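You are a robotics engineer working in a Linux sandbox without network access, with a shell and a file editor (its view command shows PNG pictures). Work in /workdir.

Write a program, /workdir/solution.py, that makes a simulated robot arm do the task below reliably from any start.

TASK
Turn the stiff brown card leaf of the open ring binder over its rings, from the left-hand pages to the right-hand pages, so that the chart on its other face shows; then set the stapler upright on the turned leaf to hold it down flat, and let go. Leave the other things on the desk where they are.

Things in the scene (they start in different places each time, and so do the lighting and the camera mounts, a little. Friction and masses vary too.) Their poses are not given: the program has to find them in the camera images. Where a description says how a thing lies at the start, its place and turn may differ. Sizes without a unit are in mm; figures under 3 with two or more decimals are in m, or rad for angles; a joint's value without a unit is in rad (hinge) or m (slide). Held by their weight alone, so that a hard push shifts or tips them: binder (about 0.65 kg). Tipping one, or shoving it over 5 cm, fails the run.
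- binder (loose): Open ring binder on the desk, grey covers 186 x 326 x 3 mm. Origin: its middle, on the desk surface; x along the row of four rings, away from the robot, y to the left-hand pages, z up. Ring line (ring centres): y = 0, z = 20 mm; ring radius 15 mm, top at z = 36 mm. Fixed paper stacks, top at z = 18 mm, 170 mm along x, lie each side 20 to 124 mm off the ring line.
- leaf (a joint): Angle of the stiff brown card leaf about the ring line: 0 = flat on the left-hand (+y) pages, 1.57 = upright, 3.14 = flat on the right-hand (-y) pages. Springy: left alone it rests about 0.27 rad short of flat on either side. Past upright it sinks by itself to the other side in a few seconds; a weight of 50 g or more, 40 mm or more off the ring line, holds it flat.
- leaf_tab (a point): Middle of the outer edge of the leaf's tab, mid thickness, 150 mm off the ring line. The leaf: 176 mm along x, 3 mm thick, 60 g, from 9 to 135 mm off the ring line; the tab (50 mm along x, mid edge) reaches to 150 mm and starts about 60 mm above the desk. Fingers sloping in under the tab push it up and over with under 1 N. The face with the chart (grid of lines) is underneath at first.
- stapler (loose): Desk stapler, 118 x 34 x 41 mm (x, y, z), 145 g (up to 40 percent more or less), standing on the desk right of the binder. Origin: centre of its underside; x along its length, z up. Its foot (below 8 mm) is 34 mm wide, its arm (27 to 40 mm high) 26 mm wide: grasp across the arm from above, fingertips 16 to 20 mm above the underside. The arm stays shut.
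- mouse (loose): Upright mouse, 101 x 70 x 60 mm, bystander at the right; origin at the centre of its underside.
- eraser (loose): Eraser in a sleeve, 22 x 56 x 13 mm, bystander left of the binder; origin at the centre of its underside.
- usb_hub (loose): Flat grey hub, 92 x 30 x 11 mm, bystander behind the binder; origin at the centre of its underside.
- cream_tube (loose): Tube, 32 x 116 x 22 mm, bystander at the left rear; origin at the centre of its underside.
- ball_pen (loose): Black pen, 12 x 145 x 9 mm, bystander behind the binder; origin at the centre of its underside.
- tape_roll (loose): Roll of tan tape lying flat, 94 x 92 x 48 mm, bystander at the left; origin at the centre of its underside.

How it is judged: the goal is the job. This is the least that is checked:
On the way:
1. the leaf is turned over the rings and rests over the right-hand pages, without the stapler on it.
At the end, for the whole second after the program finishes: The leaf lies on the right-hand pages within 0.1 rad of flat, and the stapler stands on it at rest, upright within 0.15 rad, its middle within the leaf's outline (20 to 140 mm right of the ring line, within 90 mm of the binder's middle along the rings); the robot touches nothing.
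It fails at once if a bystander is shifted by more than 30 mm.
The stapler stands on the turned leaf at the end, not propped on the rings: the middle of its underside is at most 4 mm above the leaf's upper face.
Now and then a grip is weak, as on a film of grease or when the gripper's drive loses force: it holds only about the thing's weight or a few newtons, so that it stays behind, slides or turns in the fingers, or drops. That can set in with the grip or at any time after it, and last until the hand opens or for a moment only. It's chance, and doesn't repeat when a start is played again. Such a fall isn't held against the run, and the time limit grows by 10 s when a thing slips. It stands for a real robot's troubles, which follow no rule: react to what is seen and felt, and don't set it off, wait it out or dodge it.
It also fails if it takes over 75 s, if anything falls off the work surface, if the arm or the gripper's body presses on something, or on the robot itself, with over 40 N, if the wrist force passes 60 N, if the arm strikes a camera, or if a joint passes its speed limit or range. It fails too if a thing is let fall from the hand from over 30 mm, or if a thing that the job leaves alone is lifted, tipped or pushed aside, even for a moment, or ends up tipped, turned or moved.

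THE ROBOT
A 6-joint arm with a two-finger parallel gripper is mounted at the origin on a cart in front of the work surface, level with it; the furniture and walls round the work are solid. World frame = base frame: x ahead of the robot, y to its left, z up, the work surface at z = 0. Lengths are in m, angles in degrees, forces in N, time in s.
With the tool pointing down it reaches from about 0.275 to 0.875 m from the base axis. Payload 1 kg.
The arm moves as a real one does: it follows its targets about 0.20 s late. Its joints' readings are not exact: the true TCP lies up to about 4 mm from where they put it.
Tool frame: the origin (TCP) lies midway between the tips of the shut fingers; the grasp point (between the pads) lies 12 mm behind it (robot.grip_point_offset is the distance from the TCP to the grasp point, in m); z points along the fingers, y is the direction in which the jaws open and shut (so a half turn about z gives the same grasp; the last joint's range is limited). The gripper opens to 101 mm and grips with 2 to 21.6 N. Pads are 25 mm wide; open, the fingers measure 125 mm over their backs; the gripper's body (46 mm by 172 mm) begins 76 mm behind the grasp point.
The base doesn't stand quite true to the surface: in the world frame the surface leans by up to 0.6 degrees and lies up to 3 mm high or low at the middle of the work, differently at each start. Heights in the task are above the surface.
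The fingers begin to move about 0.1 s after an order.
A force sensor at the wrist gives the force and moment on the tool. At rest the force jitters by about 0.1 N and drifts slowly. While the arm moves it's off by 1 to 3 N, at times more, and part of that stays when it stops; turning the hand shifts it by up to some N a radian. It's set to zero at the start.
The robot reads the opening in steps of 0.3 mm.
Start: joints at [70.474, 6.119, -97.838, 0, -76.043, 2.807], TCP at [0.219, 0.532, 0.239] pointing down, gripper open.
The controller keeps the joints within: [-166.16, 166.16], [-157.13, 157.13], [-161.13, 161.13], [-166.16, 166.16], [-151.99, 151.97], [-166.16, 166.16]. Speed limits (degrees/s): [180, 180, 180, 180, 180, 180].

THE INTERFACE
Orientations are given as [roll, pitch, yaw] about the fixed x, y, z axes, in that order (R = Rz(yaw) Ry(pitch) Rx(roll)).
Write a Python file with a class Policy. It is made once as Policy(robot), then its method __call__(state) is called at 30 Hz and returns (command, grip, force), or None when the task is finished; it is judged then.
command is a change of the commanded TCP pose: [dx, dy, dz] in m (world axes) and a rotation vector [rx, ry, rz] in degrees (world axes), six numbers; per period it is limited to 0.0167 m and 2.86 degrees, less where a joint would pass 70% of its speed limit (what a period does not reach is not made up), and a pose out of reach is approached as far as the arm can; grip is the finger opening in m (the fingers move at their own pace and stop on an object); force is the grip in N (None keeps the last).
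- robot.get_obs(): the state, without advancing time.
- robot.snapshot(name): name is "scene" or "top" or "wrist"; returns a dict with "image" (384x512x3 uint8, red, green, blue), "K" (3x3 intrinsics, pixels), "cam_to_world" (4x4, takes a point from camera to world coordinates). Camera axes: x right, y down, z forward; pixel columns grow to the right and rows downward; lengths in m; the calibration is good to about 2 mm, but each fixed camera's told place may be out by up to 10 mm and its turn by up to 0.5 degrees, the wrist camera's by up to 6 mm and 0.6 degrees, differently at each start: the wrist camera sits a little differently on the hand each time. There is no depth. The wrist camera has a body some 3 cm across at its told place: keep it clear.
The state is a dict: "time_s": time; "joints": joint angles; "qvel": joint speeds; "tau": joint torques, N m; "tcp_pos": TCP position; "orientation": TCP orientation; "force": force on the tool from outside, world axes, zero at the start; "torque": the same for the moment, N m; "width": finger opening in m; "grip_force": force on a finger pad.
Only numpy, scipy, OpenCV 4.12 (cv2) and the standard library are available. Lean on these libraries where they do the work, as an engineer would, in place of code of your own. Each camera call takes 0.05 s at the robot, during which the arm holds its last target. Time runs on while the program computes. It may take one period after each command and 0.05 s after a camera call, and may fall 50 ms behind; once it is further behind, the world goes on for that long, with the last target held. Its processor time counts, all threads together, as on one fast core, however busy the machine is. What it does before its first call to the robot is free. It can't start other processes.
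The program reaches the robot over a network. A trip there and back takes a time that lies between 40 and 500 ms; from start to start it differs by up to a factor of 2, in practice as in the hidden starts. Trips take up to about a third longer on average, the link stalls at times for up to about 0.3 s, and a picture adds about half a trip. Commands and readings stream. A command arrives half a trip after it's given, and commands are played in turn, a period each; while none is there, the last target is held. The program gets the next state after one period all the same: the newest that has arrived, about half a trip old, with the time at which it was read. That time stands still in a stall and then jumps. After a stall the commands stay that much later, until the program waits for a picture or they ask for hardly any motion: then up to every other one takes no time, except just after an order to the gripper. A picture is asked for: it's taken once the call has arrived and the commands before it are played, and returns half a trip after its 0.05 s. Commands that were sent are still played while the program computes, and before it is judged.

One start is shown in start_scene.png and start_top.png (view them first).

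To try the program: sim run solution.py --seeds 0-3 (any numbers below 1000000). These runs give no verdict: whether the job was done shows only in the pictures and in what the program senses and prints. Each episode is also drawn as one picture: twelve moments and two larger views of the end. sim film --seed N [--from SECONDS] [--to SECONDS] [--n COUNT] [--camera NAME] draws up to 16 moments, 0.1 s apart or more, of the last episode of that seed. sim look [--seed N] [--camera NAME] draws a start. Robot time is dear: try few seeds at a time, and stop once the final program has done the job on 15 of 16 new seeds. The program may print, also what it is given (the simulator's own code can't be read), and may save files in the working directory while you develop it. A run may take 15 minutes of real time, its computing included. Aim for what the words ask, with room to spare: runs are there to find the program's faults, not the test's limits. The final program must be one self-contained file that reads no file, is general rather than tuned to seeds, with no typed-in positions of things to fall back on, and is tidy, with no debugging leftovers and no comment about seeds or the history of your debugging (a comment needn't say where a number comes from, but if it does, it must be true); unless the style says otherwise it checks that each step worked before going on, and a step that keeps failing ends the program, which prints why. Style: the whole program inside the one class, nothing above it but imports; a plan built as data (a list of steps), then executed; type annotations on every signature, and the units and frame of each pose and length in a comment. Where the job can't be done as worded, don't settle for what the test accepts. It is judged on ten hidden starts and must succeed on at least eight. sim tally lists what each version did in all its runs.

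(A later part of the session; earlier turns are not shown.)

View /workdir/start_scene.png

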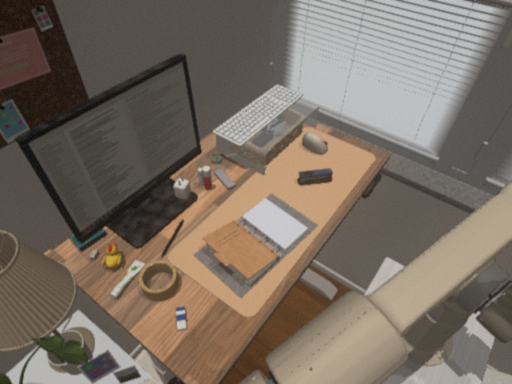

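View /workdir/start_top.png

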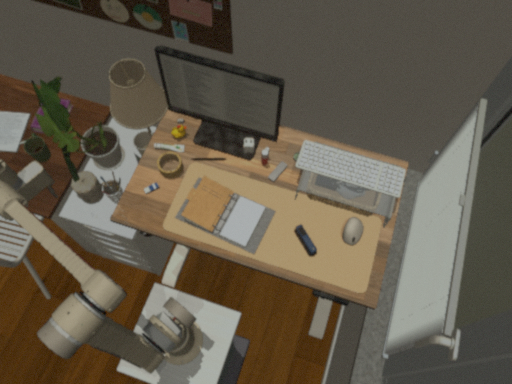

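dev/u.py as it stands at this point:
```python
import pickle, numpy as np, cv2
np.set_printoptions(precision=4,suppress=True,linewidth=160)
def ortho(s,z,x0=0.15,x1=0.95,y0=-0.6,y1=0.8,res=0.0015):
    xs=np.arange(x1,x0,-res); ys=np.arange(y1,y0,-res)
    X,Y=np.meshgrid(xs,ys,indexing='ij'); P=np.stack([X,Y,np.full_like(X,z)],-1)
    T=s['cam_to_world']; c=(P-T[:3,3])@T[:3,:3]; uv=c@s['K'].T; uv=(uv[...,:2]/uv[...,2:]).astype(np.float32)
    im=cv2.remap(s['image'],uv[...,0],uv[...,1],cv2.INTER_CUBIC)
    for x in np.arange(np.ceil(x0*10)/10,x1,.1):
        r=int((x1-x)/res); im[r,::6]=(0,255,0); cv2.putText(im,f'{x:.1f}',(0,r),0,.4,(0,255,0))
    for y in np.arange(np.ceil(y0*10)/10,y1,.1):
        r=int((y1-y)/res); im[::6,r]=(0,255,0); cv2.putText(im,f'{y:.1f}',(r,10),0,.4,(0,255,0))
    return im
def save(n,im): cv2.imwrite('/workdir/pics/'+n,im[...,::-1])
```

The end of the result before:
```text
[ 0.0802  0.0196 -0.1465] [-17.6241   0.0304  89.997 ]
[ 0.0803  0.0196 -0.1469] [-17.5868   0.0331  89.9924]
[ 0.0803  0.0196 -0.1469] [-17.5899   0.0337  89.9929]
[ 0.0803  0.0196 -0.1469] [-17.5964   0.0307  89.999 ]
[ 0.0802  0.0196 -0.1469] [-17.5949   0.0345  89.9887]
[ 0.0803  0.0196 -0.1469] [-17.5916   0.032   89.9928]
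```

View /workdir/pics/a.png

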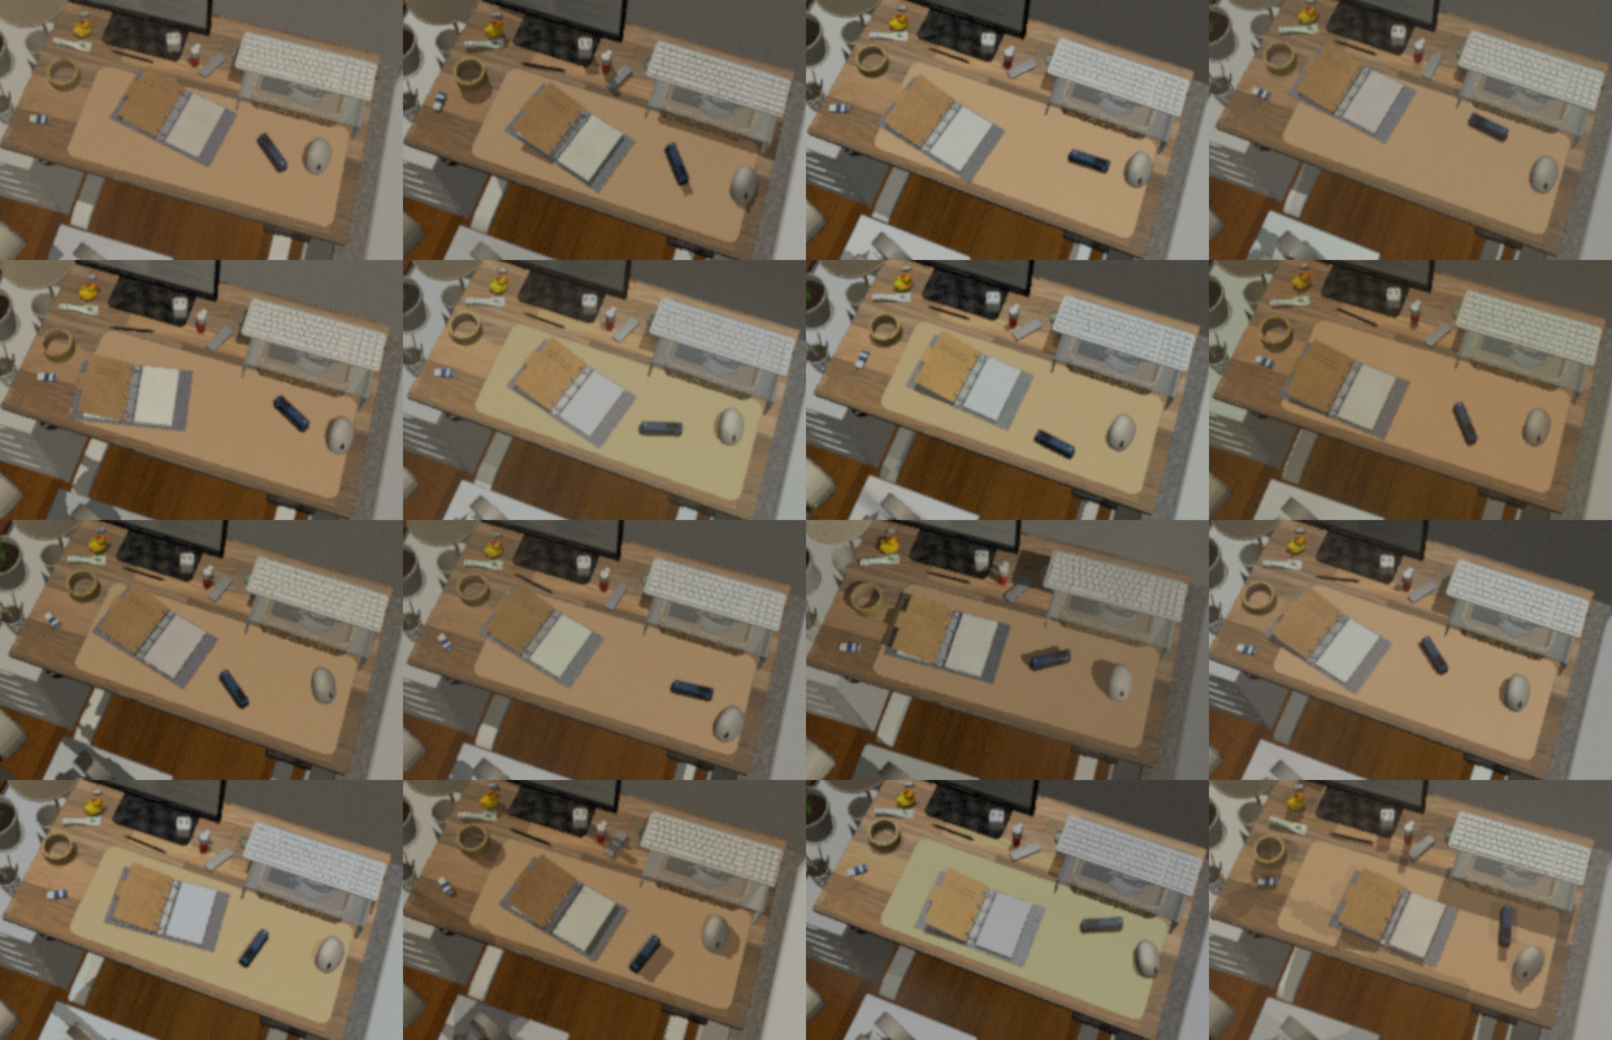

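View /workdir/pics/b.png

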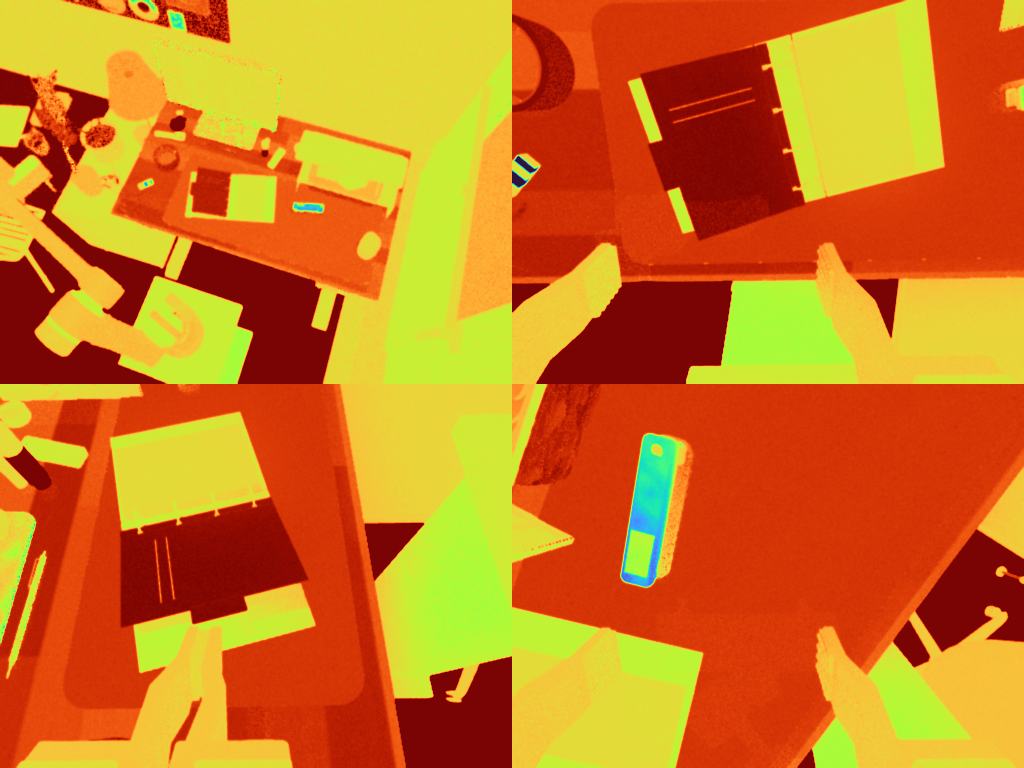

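```bash
cd /workdir; cat > dev/vis.py <<'E'
import itertools
import cv2, numpy as np
from scipy.optimize import least_squares
from scipy.special import expit
from scipy.spatial.transform import Rotation
def box(x,y,z): return np.array(list(itertools.product(x,y,z)),float)
COVER=box((-.093,.093),(-.163,.163),(0,.003))
PAGES=box((-.085,.085),(-.124,-.02),(.003,.018))
LEAF=box((-.088,.088),(.009,.135),(-.0015,.0015)); TAB=box((-.025,.025),(.12,.15),(-.0015,.0015))
def place(pose,pts): return Rotation.from_euler('xyz',pose[3:6]).apply(pts)+pose[:3]
def binder_parts(p):
    h=Rotation.from_rotvec([p[6],0,0])
    return [(place(p,COVER),1),(place(p,PAGES),1),(place(p,PAGES*[1,-1,1]),1)]+[(place(p,h.apply(q)+[0,0,.02]),0) for q in (LEAF,TAB)]
def project(v,pts,mount=np.zeros(6)):
    T=v['cam_to_world']; c=(pts-T[:3,3])@T[:3,:3]
    c=Rotation.from_rotvec(mount[3:]).apply(c)+mount[:3]
    uv=c@v['K'].T; return uv[:,:2]/uv[:,2:]
def warmth(im):
    i=im.astype(np.float32); w=i[...,:2].max(-1)
    return (w-i[...,2])/(w+i[...,2]+10)
def silhouette(v,parts,mount,px,soft):
    out=np.zeros(len(px))
    for pts,val in parts:
        uv=project(v,pts,mount); h=uv[cv2.convexHull(uv.astype(np.float32),returnPoints=False)[:,0]]
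        e=np.roll(h,-1,0)-h; n=e[:,::-1]*[1,-1]/(np.linalg.norm(e,axis=1,keepdims=True)+1e-9)
        out+=(val-out)*expit(-1.7*(px@n.T-(h*n).sum(1)).max(1)/soft)
    return out
def paint(v,parts,mount):
    m=np.zeros(v['image'].shape[:2],np.uint8)
    for pts,val in parts: cv2.fillConvexPoly(m,cv2.convexHull(np.round(project(v,pts,mount)).astype(np.int32)),val)
    return m
def fit(views,evid,parts,x0,sig,softs=(6,2.5,1)):
    x=x0.copy()
    for soft in softs:
        data=[]
        for v,e in zip(views,evid):
            m=paint(v,parts(x[:-6]),x[-6:]); k=int(5*soft)|1
            band=cv2.morphologyEx(m,cv2.MORPH_GRADIENT,np.ones((k,k),np.uint8))*v['clear']
            px=np.argwhere(band)[:,::-1]; px=px[np.random.default_rng(0).permutation(len(px))[:1200]]
            data.append((v,px,cv2.GaussianBlur(e,(0,0),soft)[px[:,1],px[:,0]]))
        def res(u):
            y=x0+u*sig; P=parts(y[:-6])
            return np.concatenate([silhouette(v,P,y[-6:],px,soft)-o for v,px,o in data]+[u*0.4])
        r=least_squares(res,(x-x0)/sig,max_nfev=8,ftol=1e-3,loss='soft_l1',f_scale=.3)
        x=x0+r.x*sig
    return x,np.sqrt(np.mean(r.fun**2))
def neutral(v,parts,mount):
    w=warmth(v['image']); m=paint(v,parts,mount)
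    ring=cv2.dilate(m,np.ones((25,25),np.uint8))>m
    lo=np.median(w[(m>0)&v['clear']]); hi=np.percentile(w[ring&v['clear']],35)
    return np.clip(.5+2*((lo+hi)/2-w)/(hi-lo),0,1).astype(np.float32),lo,hi
def draw(v,parts,mount,s=2):
    im=cv2.resize(v['image'],None,fx=s,fy=s,interpolation=cv2.INTER_CUBIC)
    for pts,val in parts: cv2.polylines(im,[cv2.convexHull(np.round(((project(v,pts,mount)+.5)*s-.5)).astype(np.int32))],True,(0,255,0),1)
    return im
E
cd dev; python3 -c "
from u import *; from vis import *; import time
log,pics=pickle.load(open('../data/p1_445732.pkl','rb'))
for p in pics:
  p['clear']=np.ones((384,512),bool)
  if p['name']=='wrist': p['clear'][235:]=False
x0=np.r_[.49,.06,0,0,0,.25,.27,np.zeros(6)]
sig=np.r_[.02,.02,.004,.006,.006,.1,.05,[.003]*3,[.005]*3]
for ks in ([0],[1],[3],[6],[7],[3,6],[3,7],[3,6,7]):
  t=time.time();V=[pics[k] for k in ks]; E=[neutral(v,binder_parts(x0),x0[-6:]) for v in V]
  x,r=fit(V,[e[0] for e in E],binder_parts,x0,sig,(10,5,2.5,1));print(ks,x,r,time.time()-t,[e[1:] for e in E][0])
save('a.png',np.vstack([draw(v,binder_parts(x),x[-6:]) for v in V[::2]]))
"
```

View /workdir/pics/a.png

```text
[0] [ 0.5207  0.0339 -0.0018 -0.0003  0.0084  0.2446  0.1853  0.0004  0.0002  0.0009 -0.0104  0.0025 -0.    ] 0.09927979151292385 0.4519186019897461 (np.float32(0.06918239), np.float32(0.25283018))
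[1] [ 0.3174  0.3031  0.3365  0.1997 -0.0091  0.2768  0.774   0.0001 -0.0009 -0.0021 -0.0012 -0.0039  0.0034] 1.1634450294907195 0.466780424118042 (np.float32(0.250774), np.float32(0.24844721))
[3] [ 0.5092  0.0163 -0.0017  0.0054  0.0122  0.2614  0.3167  0.0003 -0.0005  0.0007 -0.0055 -0.0013 -0.0005] 0.09409905605802017 0.5059411525726318 (np.float32(0.09195402), np.float32(0.30156362))
[6] [ 0.5154  0.0164 -0.0022  0.0066  0.0008  0.2602  0.3516 -0.0003 -0.0006  0.0009 -0.0023  0.0011  0.0004] 0.0825823926949793 0.40581250190734863 (np.float32(0.07750508), np.float32(0.2952381))
[7] [ 0.516   0.0132 -0.0037  0.0058  0.0108  0.2591  0.2496 -0.0003  0.0002  0.0017 -0.0026  0.0053 -0.0016] 0.07658061289370198 0.3553645610809326 (np.float32(0.0959596), np.float32(0.2987805))
[3, 6] [ 0.5115  0.0128 -0.0019  0.003   0.006   0.2613  0.3309 -0.0036 -0.      0.001  -0.0104 -0.0005  0.0002] 0.0873485636196704 0.7754771709442139 (np.float32(0.09195402), np.float32(0.30156362))
[3, 7] [ 0.5104  0.0125 -0.0017  0.011   0.0107  0.2546  0.2547 -0.0052  0.0029  0.0018 -0.0001  0.0047 -0.0055] 0.08979821081145785 0.6347782611846924 (np.float32(0.09195402), np.float32(0.30156362))
[3, 6, 7] [ 0.5099  0.0115 -0.0005  0.0041  0.0068  0.2342  0.2535 -0.0043  0.001   0.0024 -0.0054  0.0044 -0.0264] 0.10707021569919872 1.1519038677215576 (np.float32(0.09195402), np.float32(0.30156362))
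```

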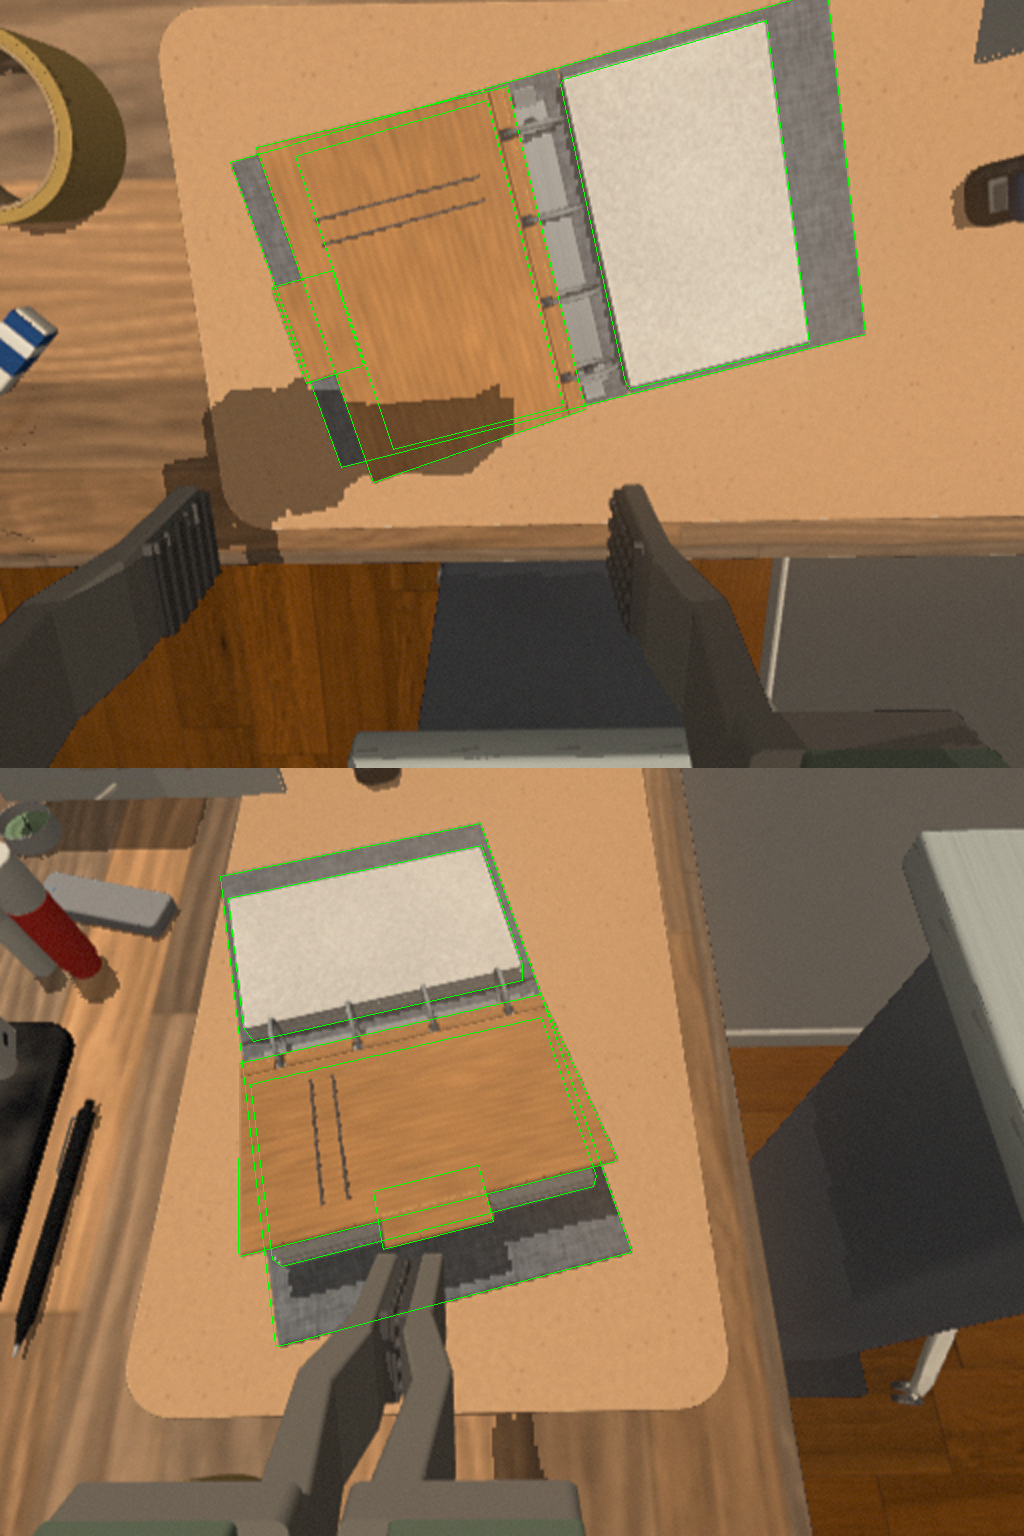

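```bash
cd /workdir/dev; cat > t1.py <<'E'
from u import *; import vis; from vis import *; import time
log,pics=pickle.load(open('../data/p1_445732.pkl','rb'))
for p in pics:
  p['clear']=np.ones((384,512),bool)
  if p['name']=='wrist': p['clear'][235:]=False
x0=np.r_[.51,.016,0,0,0,.25,.27,np.zeros(6)]
sig=np.r_[.02,.02,.004,.006,.006,.1,.05,[.003]*3,[.005]*3]
for k1,fs in [(0,1),(-.06,1),(-.03,1),(.03,1),(0,.99),(0,1.01)]:
  def project(v,pts,mount=np.zeros(6)):
    T=v['cam_to_world']; c=(pts-T[:3,3])@T[:3,:3]
    c=Rotation.from_rotvec(mount[3:]).apply(c)+mount[:3]
    c=c/c[:,2:]; c[:,:2]*=fs*(1+k1*(c[:,:2]**2).sum(1,keepdims=True))
    return (c@v['K'].T)[:,:2]
  vis.project=project
  print(k1,fs)
  for ks in ([3],[3,6,7]):
    V=[pics[k] for k in ks]; E=[neutral(v,binder_parts(x0),x0[-6:]) for v in V]
    x,r=fit(V,[e[0] for e in E],binder_parts,x0,sig,(5,2.5,1,1));print(ks,x,round(r,4))
  if k1==0 and fs==1:
    px=np.argwhere(np.ones((384,512)))[:,::-1]
    ims=[np.clip(128+200*(silhouette(v,binder_parts(x),x[-6:],px,1).reshape(384,512)-cv2.GaussianBlur(e[0],(0,0),1)),0,255).astype(np.uint8) for v,e in zip(V,E)]
    cv2.imwrite('../pics/a.png',np.hstack(ims))
E
python3 t1.py
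```

View /workdir/pics/a.png

```text
0 1
[3] [ 0.5102  0.0157 -0.0016  0.0061  0.0103  0.2613  0.2892  0.     -0.0002  0.0008 -0.0074 -0.0019 -0.0006] 0.0811
[3, 6, 7] [ 0.51    0.0116 -0.0006  0.0049  0.0071  0.2352  0.2541 -0.0043  0.0014  0.0024 -0.0045  0.0043 -0.0255] 0.1049
-0.06 1
[3] [ 0.5087  0.0166  0.0041 -0.0031 -0.0059  0.263   0.2176 -0.      0.0004 -0.0016  0.0039  0.0012  0.0003] 0.1076
[3, 6, 7] [ 0.5104  0.0116 -0.001  -0.0104 -0.0069  0.2287  0.2845 -0.0052  0.0018 -0.0054 -0.0037  0.0092 -0.0336] 0.1259
-0.03 1
[3] [ 0.5094  0.016   0.0009  0.0015  0.0021  0.2622  0.2652  0.      0.0002 -0.0005 -0.0017 -0.0005 -0.0002] 0.0693
[3, 6, 7] [ 0.5103  0.0116 -0.0007 -0.001   0.0006  0.2339  0.2684 -0.0049  0.0021 -0.0013 -0.0027  0.0068 -0.0273] 0.0921
0.03 1
[3] [ 0.5104  0.0156 -0.0044  0.0109  0.0181  0.2605  0.3231  0.     -0.0004  0.0017 -0.0111 -0.0024 -0.0007] 0.1355
[3, 6, 7] [ 0.5096  0.0115 -0.0005  0.0089  0.0132  0.2361  0.2399 -0.004  -0.      0.0058 -0.0074  0.0023 -0.024 ] 0.1399
0 0.99
[3] [ 0.5114  0.0157  0.0006  0.0064  0.0103  0.2615  0.2899  0.      0.0001 -0.0003 -0.0083 -0.0018 -0.0005] 0.0795
[3, 6, 7] [ 0.5101  0.0117 -0.0005  0.0041  0.0091  0.2377  0.256  -0.004   0.0017 -0.0009 -0.0034  0.0031 -0.023 ] 0.1023
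0 1.01
[3] [ 0.5087  0.0159 -0.0043  0.0045  0.009   0.2611  0.3258 -0.     -0.0004  0.0016 -0.006  -0.0016 -0.0005] 0.0918
[3, 6, 7] [ 0.5099  0.0114 -0.0006  0.0053  0.0057  0.2324  0.2522 -0.0047  0.0008  0.0057 -0.006   0.0056 -0.0281] 0.1097
```

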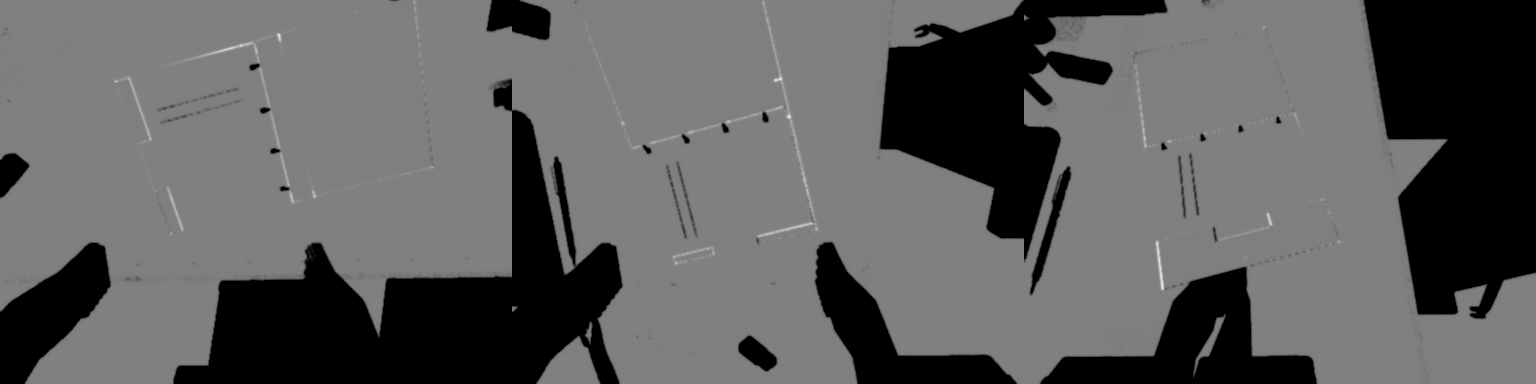

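```bash
cd /workdir; cat > solution.py <<'E'
import itertools
from typing import Any, Callable, Generator, Optional

import cv2
import numpy as np
from scipy.optimize import least_squares
from scipy.spatial.transform import Rotation
from scipy.special import expit


class Policy:
    """Turns the binder's leaf over its rings and weighs it down with the stapler.

    Lengths are in m, angles in rad, forces in N and times in s, unless noted.
    A thing's pose is [x, y, z, roll, pitch, yaw] in the world frame; the binder's
    has the leaf's angle as a seventh number.
    """

    View = dict[str, Any]  # a snapshot, plus "clear": the pixels the hand can't hide
    Parts = list[tuple[np.ndarray, int]]  # convex solids (m, world), each painted 1 or 0
    Motion = Generator[np.ndarray, None, bool]  # yields commands; False if it was stopped
    Step = Generator[np.ndarray, None, Optional[str]]  # yields commands; returns what failed

    RATE = 30.0  # commands per s
    MAX_FAILURES = 3  # of any one step

    # Boxes as (x, y, z) ranges in m: binder frame, and the leaf's frame on the ring line.
    COVER = ((-0.093, 0.093), (-0.163, 0.163), (0.0, 0.003))
    RIGHT_PAGES = ((-0.085, 0.085), (-0.124, -0.020), (0.003, 0.018))
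    LEFT_PAGES = ((-0.085, 0.085), (0.020, 0.124), (0.003, 0.018))
    LEAF = ((-0.088, 0.088), (0.009, 0.135), (-0.0015, 0.0015))
    TAB = ((-0.025, 0.025), (0.120, 0.150), (-0.0015, 0.0015))
    RING_LINE = np.array([0.0, 0.0, 0.020])  # m, binder frame
    LEAF_REST = 0.27  # rad short of flat
    FINGER_TILT = np.radians(40.0)  # from the vertical, when sloping in under the tab
    STAPLER = ((-0.059, 0.059), (-0.016, 0.016), (0.0, 0.036))

    def __init__(self, robot: Any) -> None:
        self.robot = robot
        self.state: dict[str, Any] = {}
        self.position = np.zeros(3)  # commanded TCP, m, world
        self.attitude = Rotation.identity()  # commanded, tool to world
        self.opening = 0.0  # commanded, m
        self.binder = np.zeros(7)
        self.stapler = np.zeros(6)
        # Wrist camera correction: shift (m) and turn (rad) in its own frame, radial distortion.
        self.lens = np.zeros(7)
        self.binder_views: list[Policy.View] = []
        # Each step: its name, its action, and the step to go back to if it fails.
        self.plan: list[tuple[str, Callable[[], Policy.Step], str]] = [
            ("survey the desk", self.survey, "survey the desk"),
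            ("look at the binder", self.look_at_binder, "look at the binder"),
            ("aim at the tab", self.aim_at_tab, "look at the binder"),
            ("turn the leaf", self.turn_leaf, "look at the binder"),
        ]
        self.commands = self.execute()

    def __call__(self, state: dict[str, Any]) -> Optional[tuple[np.ndarray, float, float]]:
        self.state = state
        command = next(self.commands, None)
        return None if command is None else (command, self.opening, 21.0)

    def execute(self) -> Generator[np.ndarray, None, None]:
        """Runs the plan, going back after a failed step until one has failed too often."""
        names = [name for name, _, _ in self.plan]
        failures = dict.fromkeys(names, 0)
        self.anchor(self.state)
        index = 0
        while index < len(self.plan):
            name, action, fallback = self.plan[index]
            problem = yield from action()
            if problem is None:
                index += 1
                continue
            failures[name] += 1
            print(f"{self.state['time_s']:.1f} s: '{name}' failed: {problem}")
            if failures[name] >= self.MAX_FAILURES:
                print(f"Giving up: '{name}' failed {failures[name]} times.")
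                return
            index = names.index(fallback)
        print(f"{self.state['time_s']:.1f} s: done.")

    # ---------------------------------------------------------------- steps

    def survey(self) -> Step:
        """Finds the binder and the stapler roughly, with the top camera."""
        yield np.zeros(6)
        view = self.snapshot("top")
        image = view["image"]
        reach = np.array([[0.2, -0.7], [0.85, 0.6]])  # m, world x and y: the area searched
        self.binder, score = self.search(
            view, -self.warmth(image), self.binder_parts, reach, 0.004,
            [np.array([0, 0, 0, 0, 0, yaw, self.LEAF_REST]) for yaw in np.radians(range(-48, 49, 4))])
        self.dbg('binder coarse', self.binder, score)
        if score < 0.5:
            return "no binder seen"
        self.stapler, score = self.search(
            view, -image[..., 0].astype(np.float32), self.stapler_parts,
            np.array([self.binder[:2] + [-0.25, -0.7], self.binder[:2] + [0.25, -0.1]]), 0.003,
            [np.array([0, 0, 0, 0, 0, yaw]) for yaw in np.radians(range(0, 180, 6))])
        self.dbg('stapler coarse', self.stapler, score)
        return None if score > 0.6 else "no stapler seen"

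    def look_at_binder(self) -> Step:
        """Measures the binder and its leaf from above."""
        self.opening = 0.0
        above = self.place(self.binder, [-0.04, 0.02, 0.24])  # m, binder frame
        yield from self.move(above, self.hand(self.binder[5]))
        self.binder_views = [(yield from self.look())]
        return self.measure_binder()

    def aim_at_tab(self) -> Step:
        """Slopes the hand outside the tab; this second view also calibrates the wrist camera."""
        # The slope never leans away from the robot: that spares the last joint's range.
        sloped = self.hand(max(self.binder[5], 0.0) - np.pi / 2, self.FINGER_TILT)
        yield from self.move(self.place(self.binder, [0.0, 0.20, 0.13]), sloped)  # m, binder frame
        self.binder_views.append((yield from self.look()))
        return self.measure_binder()

    def turn_leaf(self) -> Step:
        """Slides the shut fingers under the tab and sweeps them round the ring line."""
        corner = self.attitude.apply([0.0125, 0.0, 0.0])  # m, world: TCP to the tips' upper edge
        back = self.attitude.apply([0.0, 0.0, -1.0])

        def arc(share: float) -> tuple[np.ndarray, Rotation]:
            angle = np.radians(5.0 + 125.0 * share)
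            radius = np.interp(angle, np.radians([50.0, 90.0]), [0.130, 0.110])  # m off the ring line
            point = self.RING_LINE + radius * np.array([0.0, np.cos(angle), np.sin(angle)])
            return self.place(self.binder, point) - corner, self.attitude

        under = arc(0.0)[0]  # m, world
        beside = under + self.turn(self.binder).apply([0.0, 0.010, 0.0])  # m, world
        yield from self.move(beside + 0.05 * back, speed=0.15)
        free = ((yield from self.move(beside, speed=0.06, limit=8.0))
                and (yield from self.move(under, speed=0.04, limit=8.0))
                and (yield from self.follow(arc, 3.6, limit=8.0)))
        yield from self.move(self.position + 0.04 * back, speed=0.15)
        return None if free else "the fingers met too much resistance"

    # ---------------------------------------------------------------- motion

    @staticmethod
    def hand(yaw: float, tilt: float = 0.0) -> Rotation:
        """Tool pointing down with its camera side towards yaw, the tips swung that way by tilt."""
        return Rotation.from_euler("xyz", [np.pi, -tilt, yaw])

    def anchor(self, state: dict[str, Any]) -> None:
        """Takes the arm's pose at rest as the commanded one."""
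        self.position = np.array(state["tcp_pos"])
        self.attitude = Rotation.from_euler("xyz", state["orientation"], degrees=True)

    def follow(self, path: Callable[[float], tuple[np.ndarray, Rotation]], duration: float,
               limit: float = 15.0) -> Motion:
        """Eases along path(0..1), a TCP pose in the world; stops if the force changes by limit."""
        rest = np.array(self.state["force"])
        for phase in np.linspace(0.0, np.pi, int(duration * self.RATE) + 2)[1:]:
            if np.linalg.norm(self.state["force"] - rest) > limit:
                return False
            position, attitude = path((1.0 - np.cos(phase)) / 2.0)
            command = np.r_[position - self.position,
                            (attitude * self.attitude.inv()).as_rotvec(degrees=True)]
            self.position, self.attitude = position, attitude
            yield command
        return True

    def move(self, goal: np.ndarray, attitude: Optional[Rotation] = None, speed: float = 0.35,
             limit: float = 15.0) -> Motion:
        """Straight move of the TCP to goal (m, world), at a peak speed in m/s."""
        start, first = self.position, self.attitude
        swing = np.zeros(3) if attitude is None else (attitude * first.inv()).as_rotvec()
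        duration = np.pi / 2 * max(np.linalg.norm(goal - start) / speed, np.linalg.norm(swing) / 1.3)
        return (yield from self.follow(
            lambda share: (start + share * (goal - start), Rotation.from_rotvec(share * swing) * first),
            max(duration, 0.4), limit))

    def settle(self) -> Motion:
        """Waits until the readings show the arm at rest, at the commanded place if it gets there."""
        deadline = self.state["time_s"] + 1.3
        while self.state["time_s"] < deadline:
            if (np.linalg.norm(self.state["tcp_pos"] - self.position) < 0.0015
                    and np.abs(self.state["qvel"]).max() < 2.0):  # degrees/s
                return True
            yield np.zeros(6)
        return False

    def look(self) -> Generator[np.ndarray, None, View]:
        """Takes a wrist picture once the arm is at rest."""
        yield from self.settle()
        view = self.snapshot("wrist")
        self.anchor(self.robot.get_obs())
        fingertip_row = self.project(view, self.position[None], self.lens)[0, 1]
        view["clear"][int(fingertip_row) - 14:] = False
        return view

    # ---------------------------------------------------------------- models

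    @staticmethod
    def turn(pose: np.ndarray) -> Rotation:
        return Rotation.from_euler("xyz", pose[3:6])

    def place(self, pose: np.ndarray, points: Any) -> np.ndarray:
        """Points of a thing (m, its own frame) in the world frame."""
        return self.turn(pose).apply(points) + pose[:3]

    @staticmethod
    def corners(box: tuple) -> np.ndarray:
        return np.array(list(itertools.product(*box)))

    def binder_parts(self, pose: np.ndarray) -> Parts:
        """The binder's colourless parts (1), with the brown leaf (0) in front of them."""
        hinge = Rotation.from_rotvec([pose[6], 0.0, 0.0])
        return ([(self.place(pose, self.corners(box)), 1)
                 for box in (self.COVER, self.LEFT_PAGES, self.RIGHT_PAGES)]
                + [(self.place(pose, hinge.apply(self.corners(box)) + self.RING_LINE), 0)
                   for box in (self.LEAF, self.TAB)])

    def stapler_parts(self, pose: np.ndarray) -> Parts:
        return [(self.place(pose, self.corners(self.STAPLER)), 1)]

    # ---------------------------------------------------------------- vision

    def dbg(self, *a: Any) -> None:
        pass

    def snapshot(self, camera: str) -> View:
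        view = dict(self.robot.snapshot(camera))
        view["clear"] = np.ones(view["image"].shape[:2], bool)
        return view

    @staticmethod
    def project(view: View, points: np.ndarray, lens: np.ndarray) -> np.ndarray:
        """World points (m) to pixels, through the camera correction lens."""
        camera = view["cam_to_world"]
        local = Rotation.from_rotvec(lens[3:6]).apply((points - camera[:3, 3]) @ camera[:3, :3]) + lens[:3]
        flat = local[:, :2] / np.maximum(local[:, 2:], 0.01)
        flat *= 1.0 + lens[6] * np.minimum((flat ** 2).sum(axis=1, keepdims=True), 2.0)
        return flat @ view["K"][:2, :2].T + view["K"][:2, 2]

    @staticmethod
    def warmth(image: np.ndarray) -> np.ndarray:
        """High on the desk and the leaf, near 0 on greys, negative on blue; blind to shadows."""
        warm, blue = image[..., :2].max(axis=2).astype(np.float32), image[..., 2]
        return (warm - blue) / (warm + blue + 10.0)

    def paint(self, view: View, parts: Parts, lens: np.ndarray) -> np.ndarray:
        """The parts' silhouette in the view, to the nearest pixel."""
        mask = np.zeros(view["clear"].shape, np.uint8)
        for points, value in parts:
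            outline = np.round(self.project(view, points, lens)).astype(np.int32)
            cv2.fillConvexPoly(mask, cv2.convexHull(outline), value)
        return mask

    def shade(self, view: View, parts: Parts, lens: np.ndarray, pixels: np.ndarray,
              blur: float) -> np.ndarray:
        """The parts' silhouette at the given pixels, blurred (pixels) so that it varies smoothly."""
        shade = np.zeros(len(pixels))
        for points, value in parts:
            outline = self.project(view, points, lens)
            hull = outline[cv2.convexHull(outline.astype(np.float32), returnPoints=False)[:, 0]]
            edges = np.roll(hull, -1, axis=0) - hull
            normals = edges[:, ::-1] * [1, -1] / (np.linalg.norm(edges, axis=1, keepdims=True) + 1e-9)
            outside = (normals @ pixels.T - (hull * normals).sum(axis=1, keepdims=True)).max(axis=0)
            shade += (value - shade) * expit(-1.7 * outside / blur)
        return shade

    def search(self, view: View, evidence: np.ndarray, model: Callable[[np.ndarray], Parts],
               area: np.ndarray, cell: float, guesses: list[np.ndarray]) -> tuple[np.ndarray, float]:
        """Slides each guess's plan view over the area (two corners: m, world x and y).

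        Returns the pose that correlates best with the evidence image, and that correlation.
        """
        grid = np.mgrid[area[0, 0]:area[1, 0]:cell, area[0, 1]:area[1, 1]:cell]
        height = np.concatenate([points for points, _ in model(guesses[0])])[:, 2].mean()
        points = np.c_[grid.reshape(2, -1).T, np.full(grid[0].size, height)]
        pixels = self.project(view, points, self.lens).astype(np.float32).reshape(*grid[0].shape, 2)
        plan = cv2.remap(evidence, pixels, None, cv2.INTER_LINEAR, borderMode=cv2.BORDER_REPLICATE)
        best, best_score = guesses[0], -1.0
        for guess in guesses:
            outlines = [(np.round(points[:, 1::-1] / cell).astype(np.int32), value)
                        for points, value in model(guess)]
            half = np.abs(np.concatenate([outline for outline, _ in outlines])).max(axis=0) + 5
            template = np.zeros(2 * half[::-1] + 1, np.float32)
            for outline, value in outlines:
                cv2.fillConvexPoly(template, cv2.convexHull(outline + half), value)
            _, score, _, corner = cv2.minMaxLoc(cv2.matchTemplate(plan, template, cv2.TM_CCOEFF_NORMED))
            if score > best_score:
                best, best_score = np.r_[area[0] + cell * (corner + half)[::-1], guess[2:]], score
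        return best, best_score

    def fit(self, views: list[View], evidence: list[np.ndarray], model: Callable[[np.ndarray], Parts],
            prior: np.ndarray, spread: np.ndarray, blurs: tuple[float, ...]) -> tuple[np.ndarray, float]:
        """Fits a silhouette to the evidence images (1 inside, 0 outside), coarse to fine.

        prior is the pose followed by the camera correction, and spread is how far each number may
        be off (0 holds it). Returns the fitted numbers and the mean mismatch along the outline.
        """
        free = np.diag(spread)[spread > 0]
        offsets, mismatch = np.zeros(len(free)), 1.0
        for blur in blurs:
            numbers, samples = prior + offsets @ free, []
            for view, image in zip(views, evidence):
                mask = self.paint(view, model(numbers[:-7]), numbers[-7:])
                band = cv2.morphologyEx(mask, cv2.MORPH_GRADIENT, np.ones((int(5 * blur) | 1,) * 2))
                found = np.argwhere((band > 0) & view["clear"])
                if len(found) < 100:
                    return prior, 1.0
                rows, columns = np.random.default_rng(0).choice(found, 1200).T
                samples.append((view, np.c_[columns, rows].astype(float),
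                                cv2.GaussianBlur(image, (0, 0), blur)[rows, columns]))

            def residuals(trial: np.ndarray) -> np.ndarray:
                values = prior + trial @ free
                parts = model(values[:-7])
                errors = np.concatenate([self.shade(view, parts, values[-7:], pixels, blur) - seen
                                         for view, pixels, seen in samples])
                return np.r_[errors / (1.0 + (errors / 0.4) ** 2) ** 0.25, trial / blur]

            result = least_squares(residuals, offsets, method="lm", ftol=1e-3, max_nfev=10 * len(free))
            offsets, mismatch = result.x, float(np.abs(result.fun[:-len(free)]).mean())
        return prior + offsets @ free, mismatch

    def colourless(self, view: View) -> np.ndarray:
        """1 where the view is as colourless as the binder, 0 where as warm as the desk round it."""
        warmth = self.warmth(view["image"])
        mask = self.paint(view, self.binder_parts(self.binder), self.lens)
        surround = cv2.dilate(mask, np.ones((61, 61))) > mask
        near = warmth[((mask > 0) | surround) & view["clear"]]
        grey, desk = np.percentile(near, [20, 70])
        return np.clip(0.5 + (grey + desk - 2.0 * warmth) / (desk - grey), 0.0, 1.0).astype(np.float32)

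    def measure_binder(self) -> Optional[str]:
        """Refines the binder's pose and the camera correction from the binder views."""
        prior = np.r_[self.binder[:2], 0.0, 0.0, 0.0, self.binder[5:], np.zeros(6), -0.02]
        spread = np.r_[0.03, 0.03, 0.003, 0.006, 0.006, 0.1, 0.1, [0.003] * 3, [0.005] * 3, 0.02]
        numbers, mismatch = self.fit(self.binder_views, [self.colourless(view) for view in self.binder_views],
                                     self.binder_parts, prior, spread, (10.0, 4.0, 1.5))
        self.dbg('binder', numbers, mismatch)
        if mismatch > 0.15:
            return f"the binder's outline does not match (mismatch {mismatch:.2f})"
        self.binder, self.lens = numbers[:7], numbers[7:]
        return None
E
cat > dev/t2.py <<'E'
from u import *; import sys,time; sys.path.insert(0,'..'); from solution import Policy
log,pics=pickle.load(open('../data/p1_445732.pkl','rb'))
class R:
    def snapshot(s,n): return pics[0]
P=Policy(R()); P.dbg=print
t=time.time(); list(P.survey()); print(time.time()-t)
for p in pics:
  p['clear']=np.ones((384,512),bool)
  if p['name']=='wrist': p['clear'][230:]=False
for ks in ([3],[3,7]):
  t=time.time(); P.binder_views=[pics[k] for k in ks]; P.measure_binder(); print(time.time()-t)
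E
cd dev; OMP_NUM_THREADS=1 python3 t2.py
```

```text
binder coarse [0.5    0.024  0.     0.     0.     0.2094 0.27  ] 0.840095043182373
stapler coarse [ 0.538 -0.256  0.     0.     0.     1.885] 0.8839039206504822
0.08654260635375977
binder [ 0.5089  0.0162  0.0003  0.0016  0.0017  0.2613  0.2704  0.0001  0.     -0.0003 -0.0013 -0.0006 -0.0003 -0.0249] 0.024865518281280845
0.16341876983642578
binder [ 0.5116  0.0139  0.0003  0.0033  0.0045  0.2573  0.2728 -0.0039  0.0025  0.001  -0.0016  0.0044 -0.0029 -0.0247] 0.031445528807887625
0.4362032413482666
```

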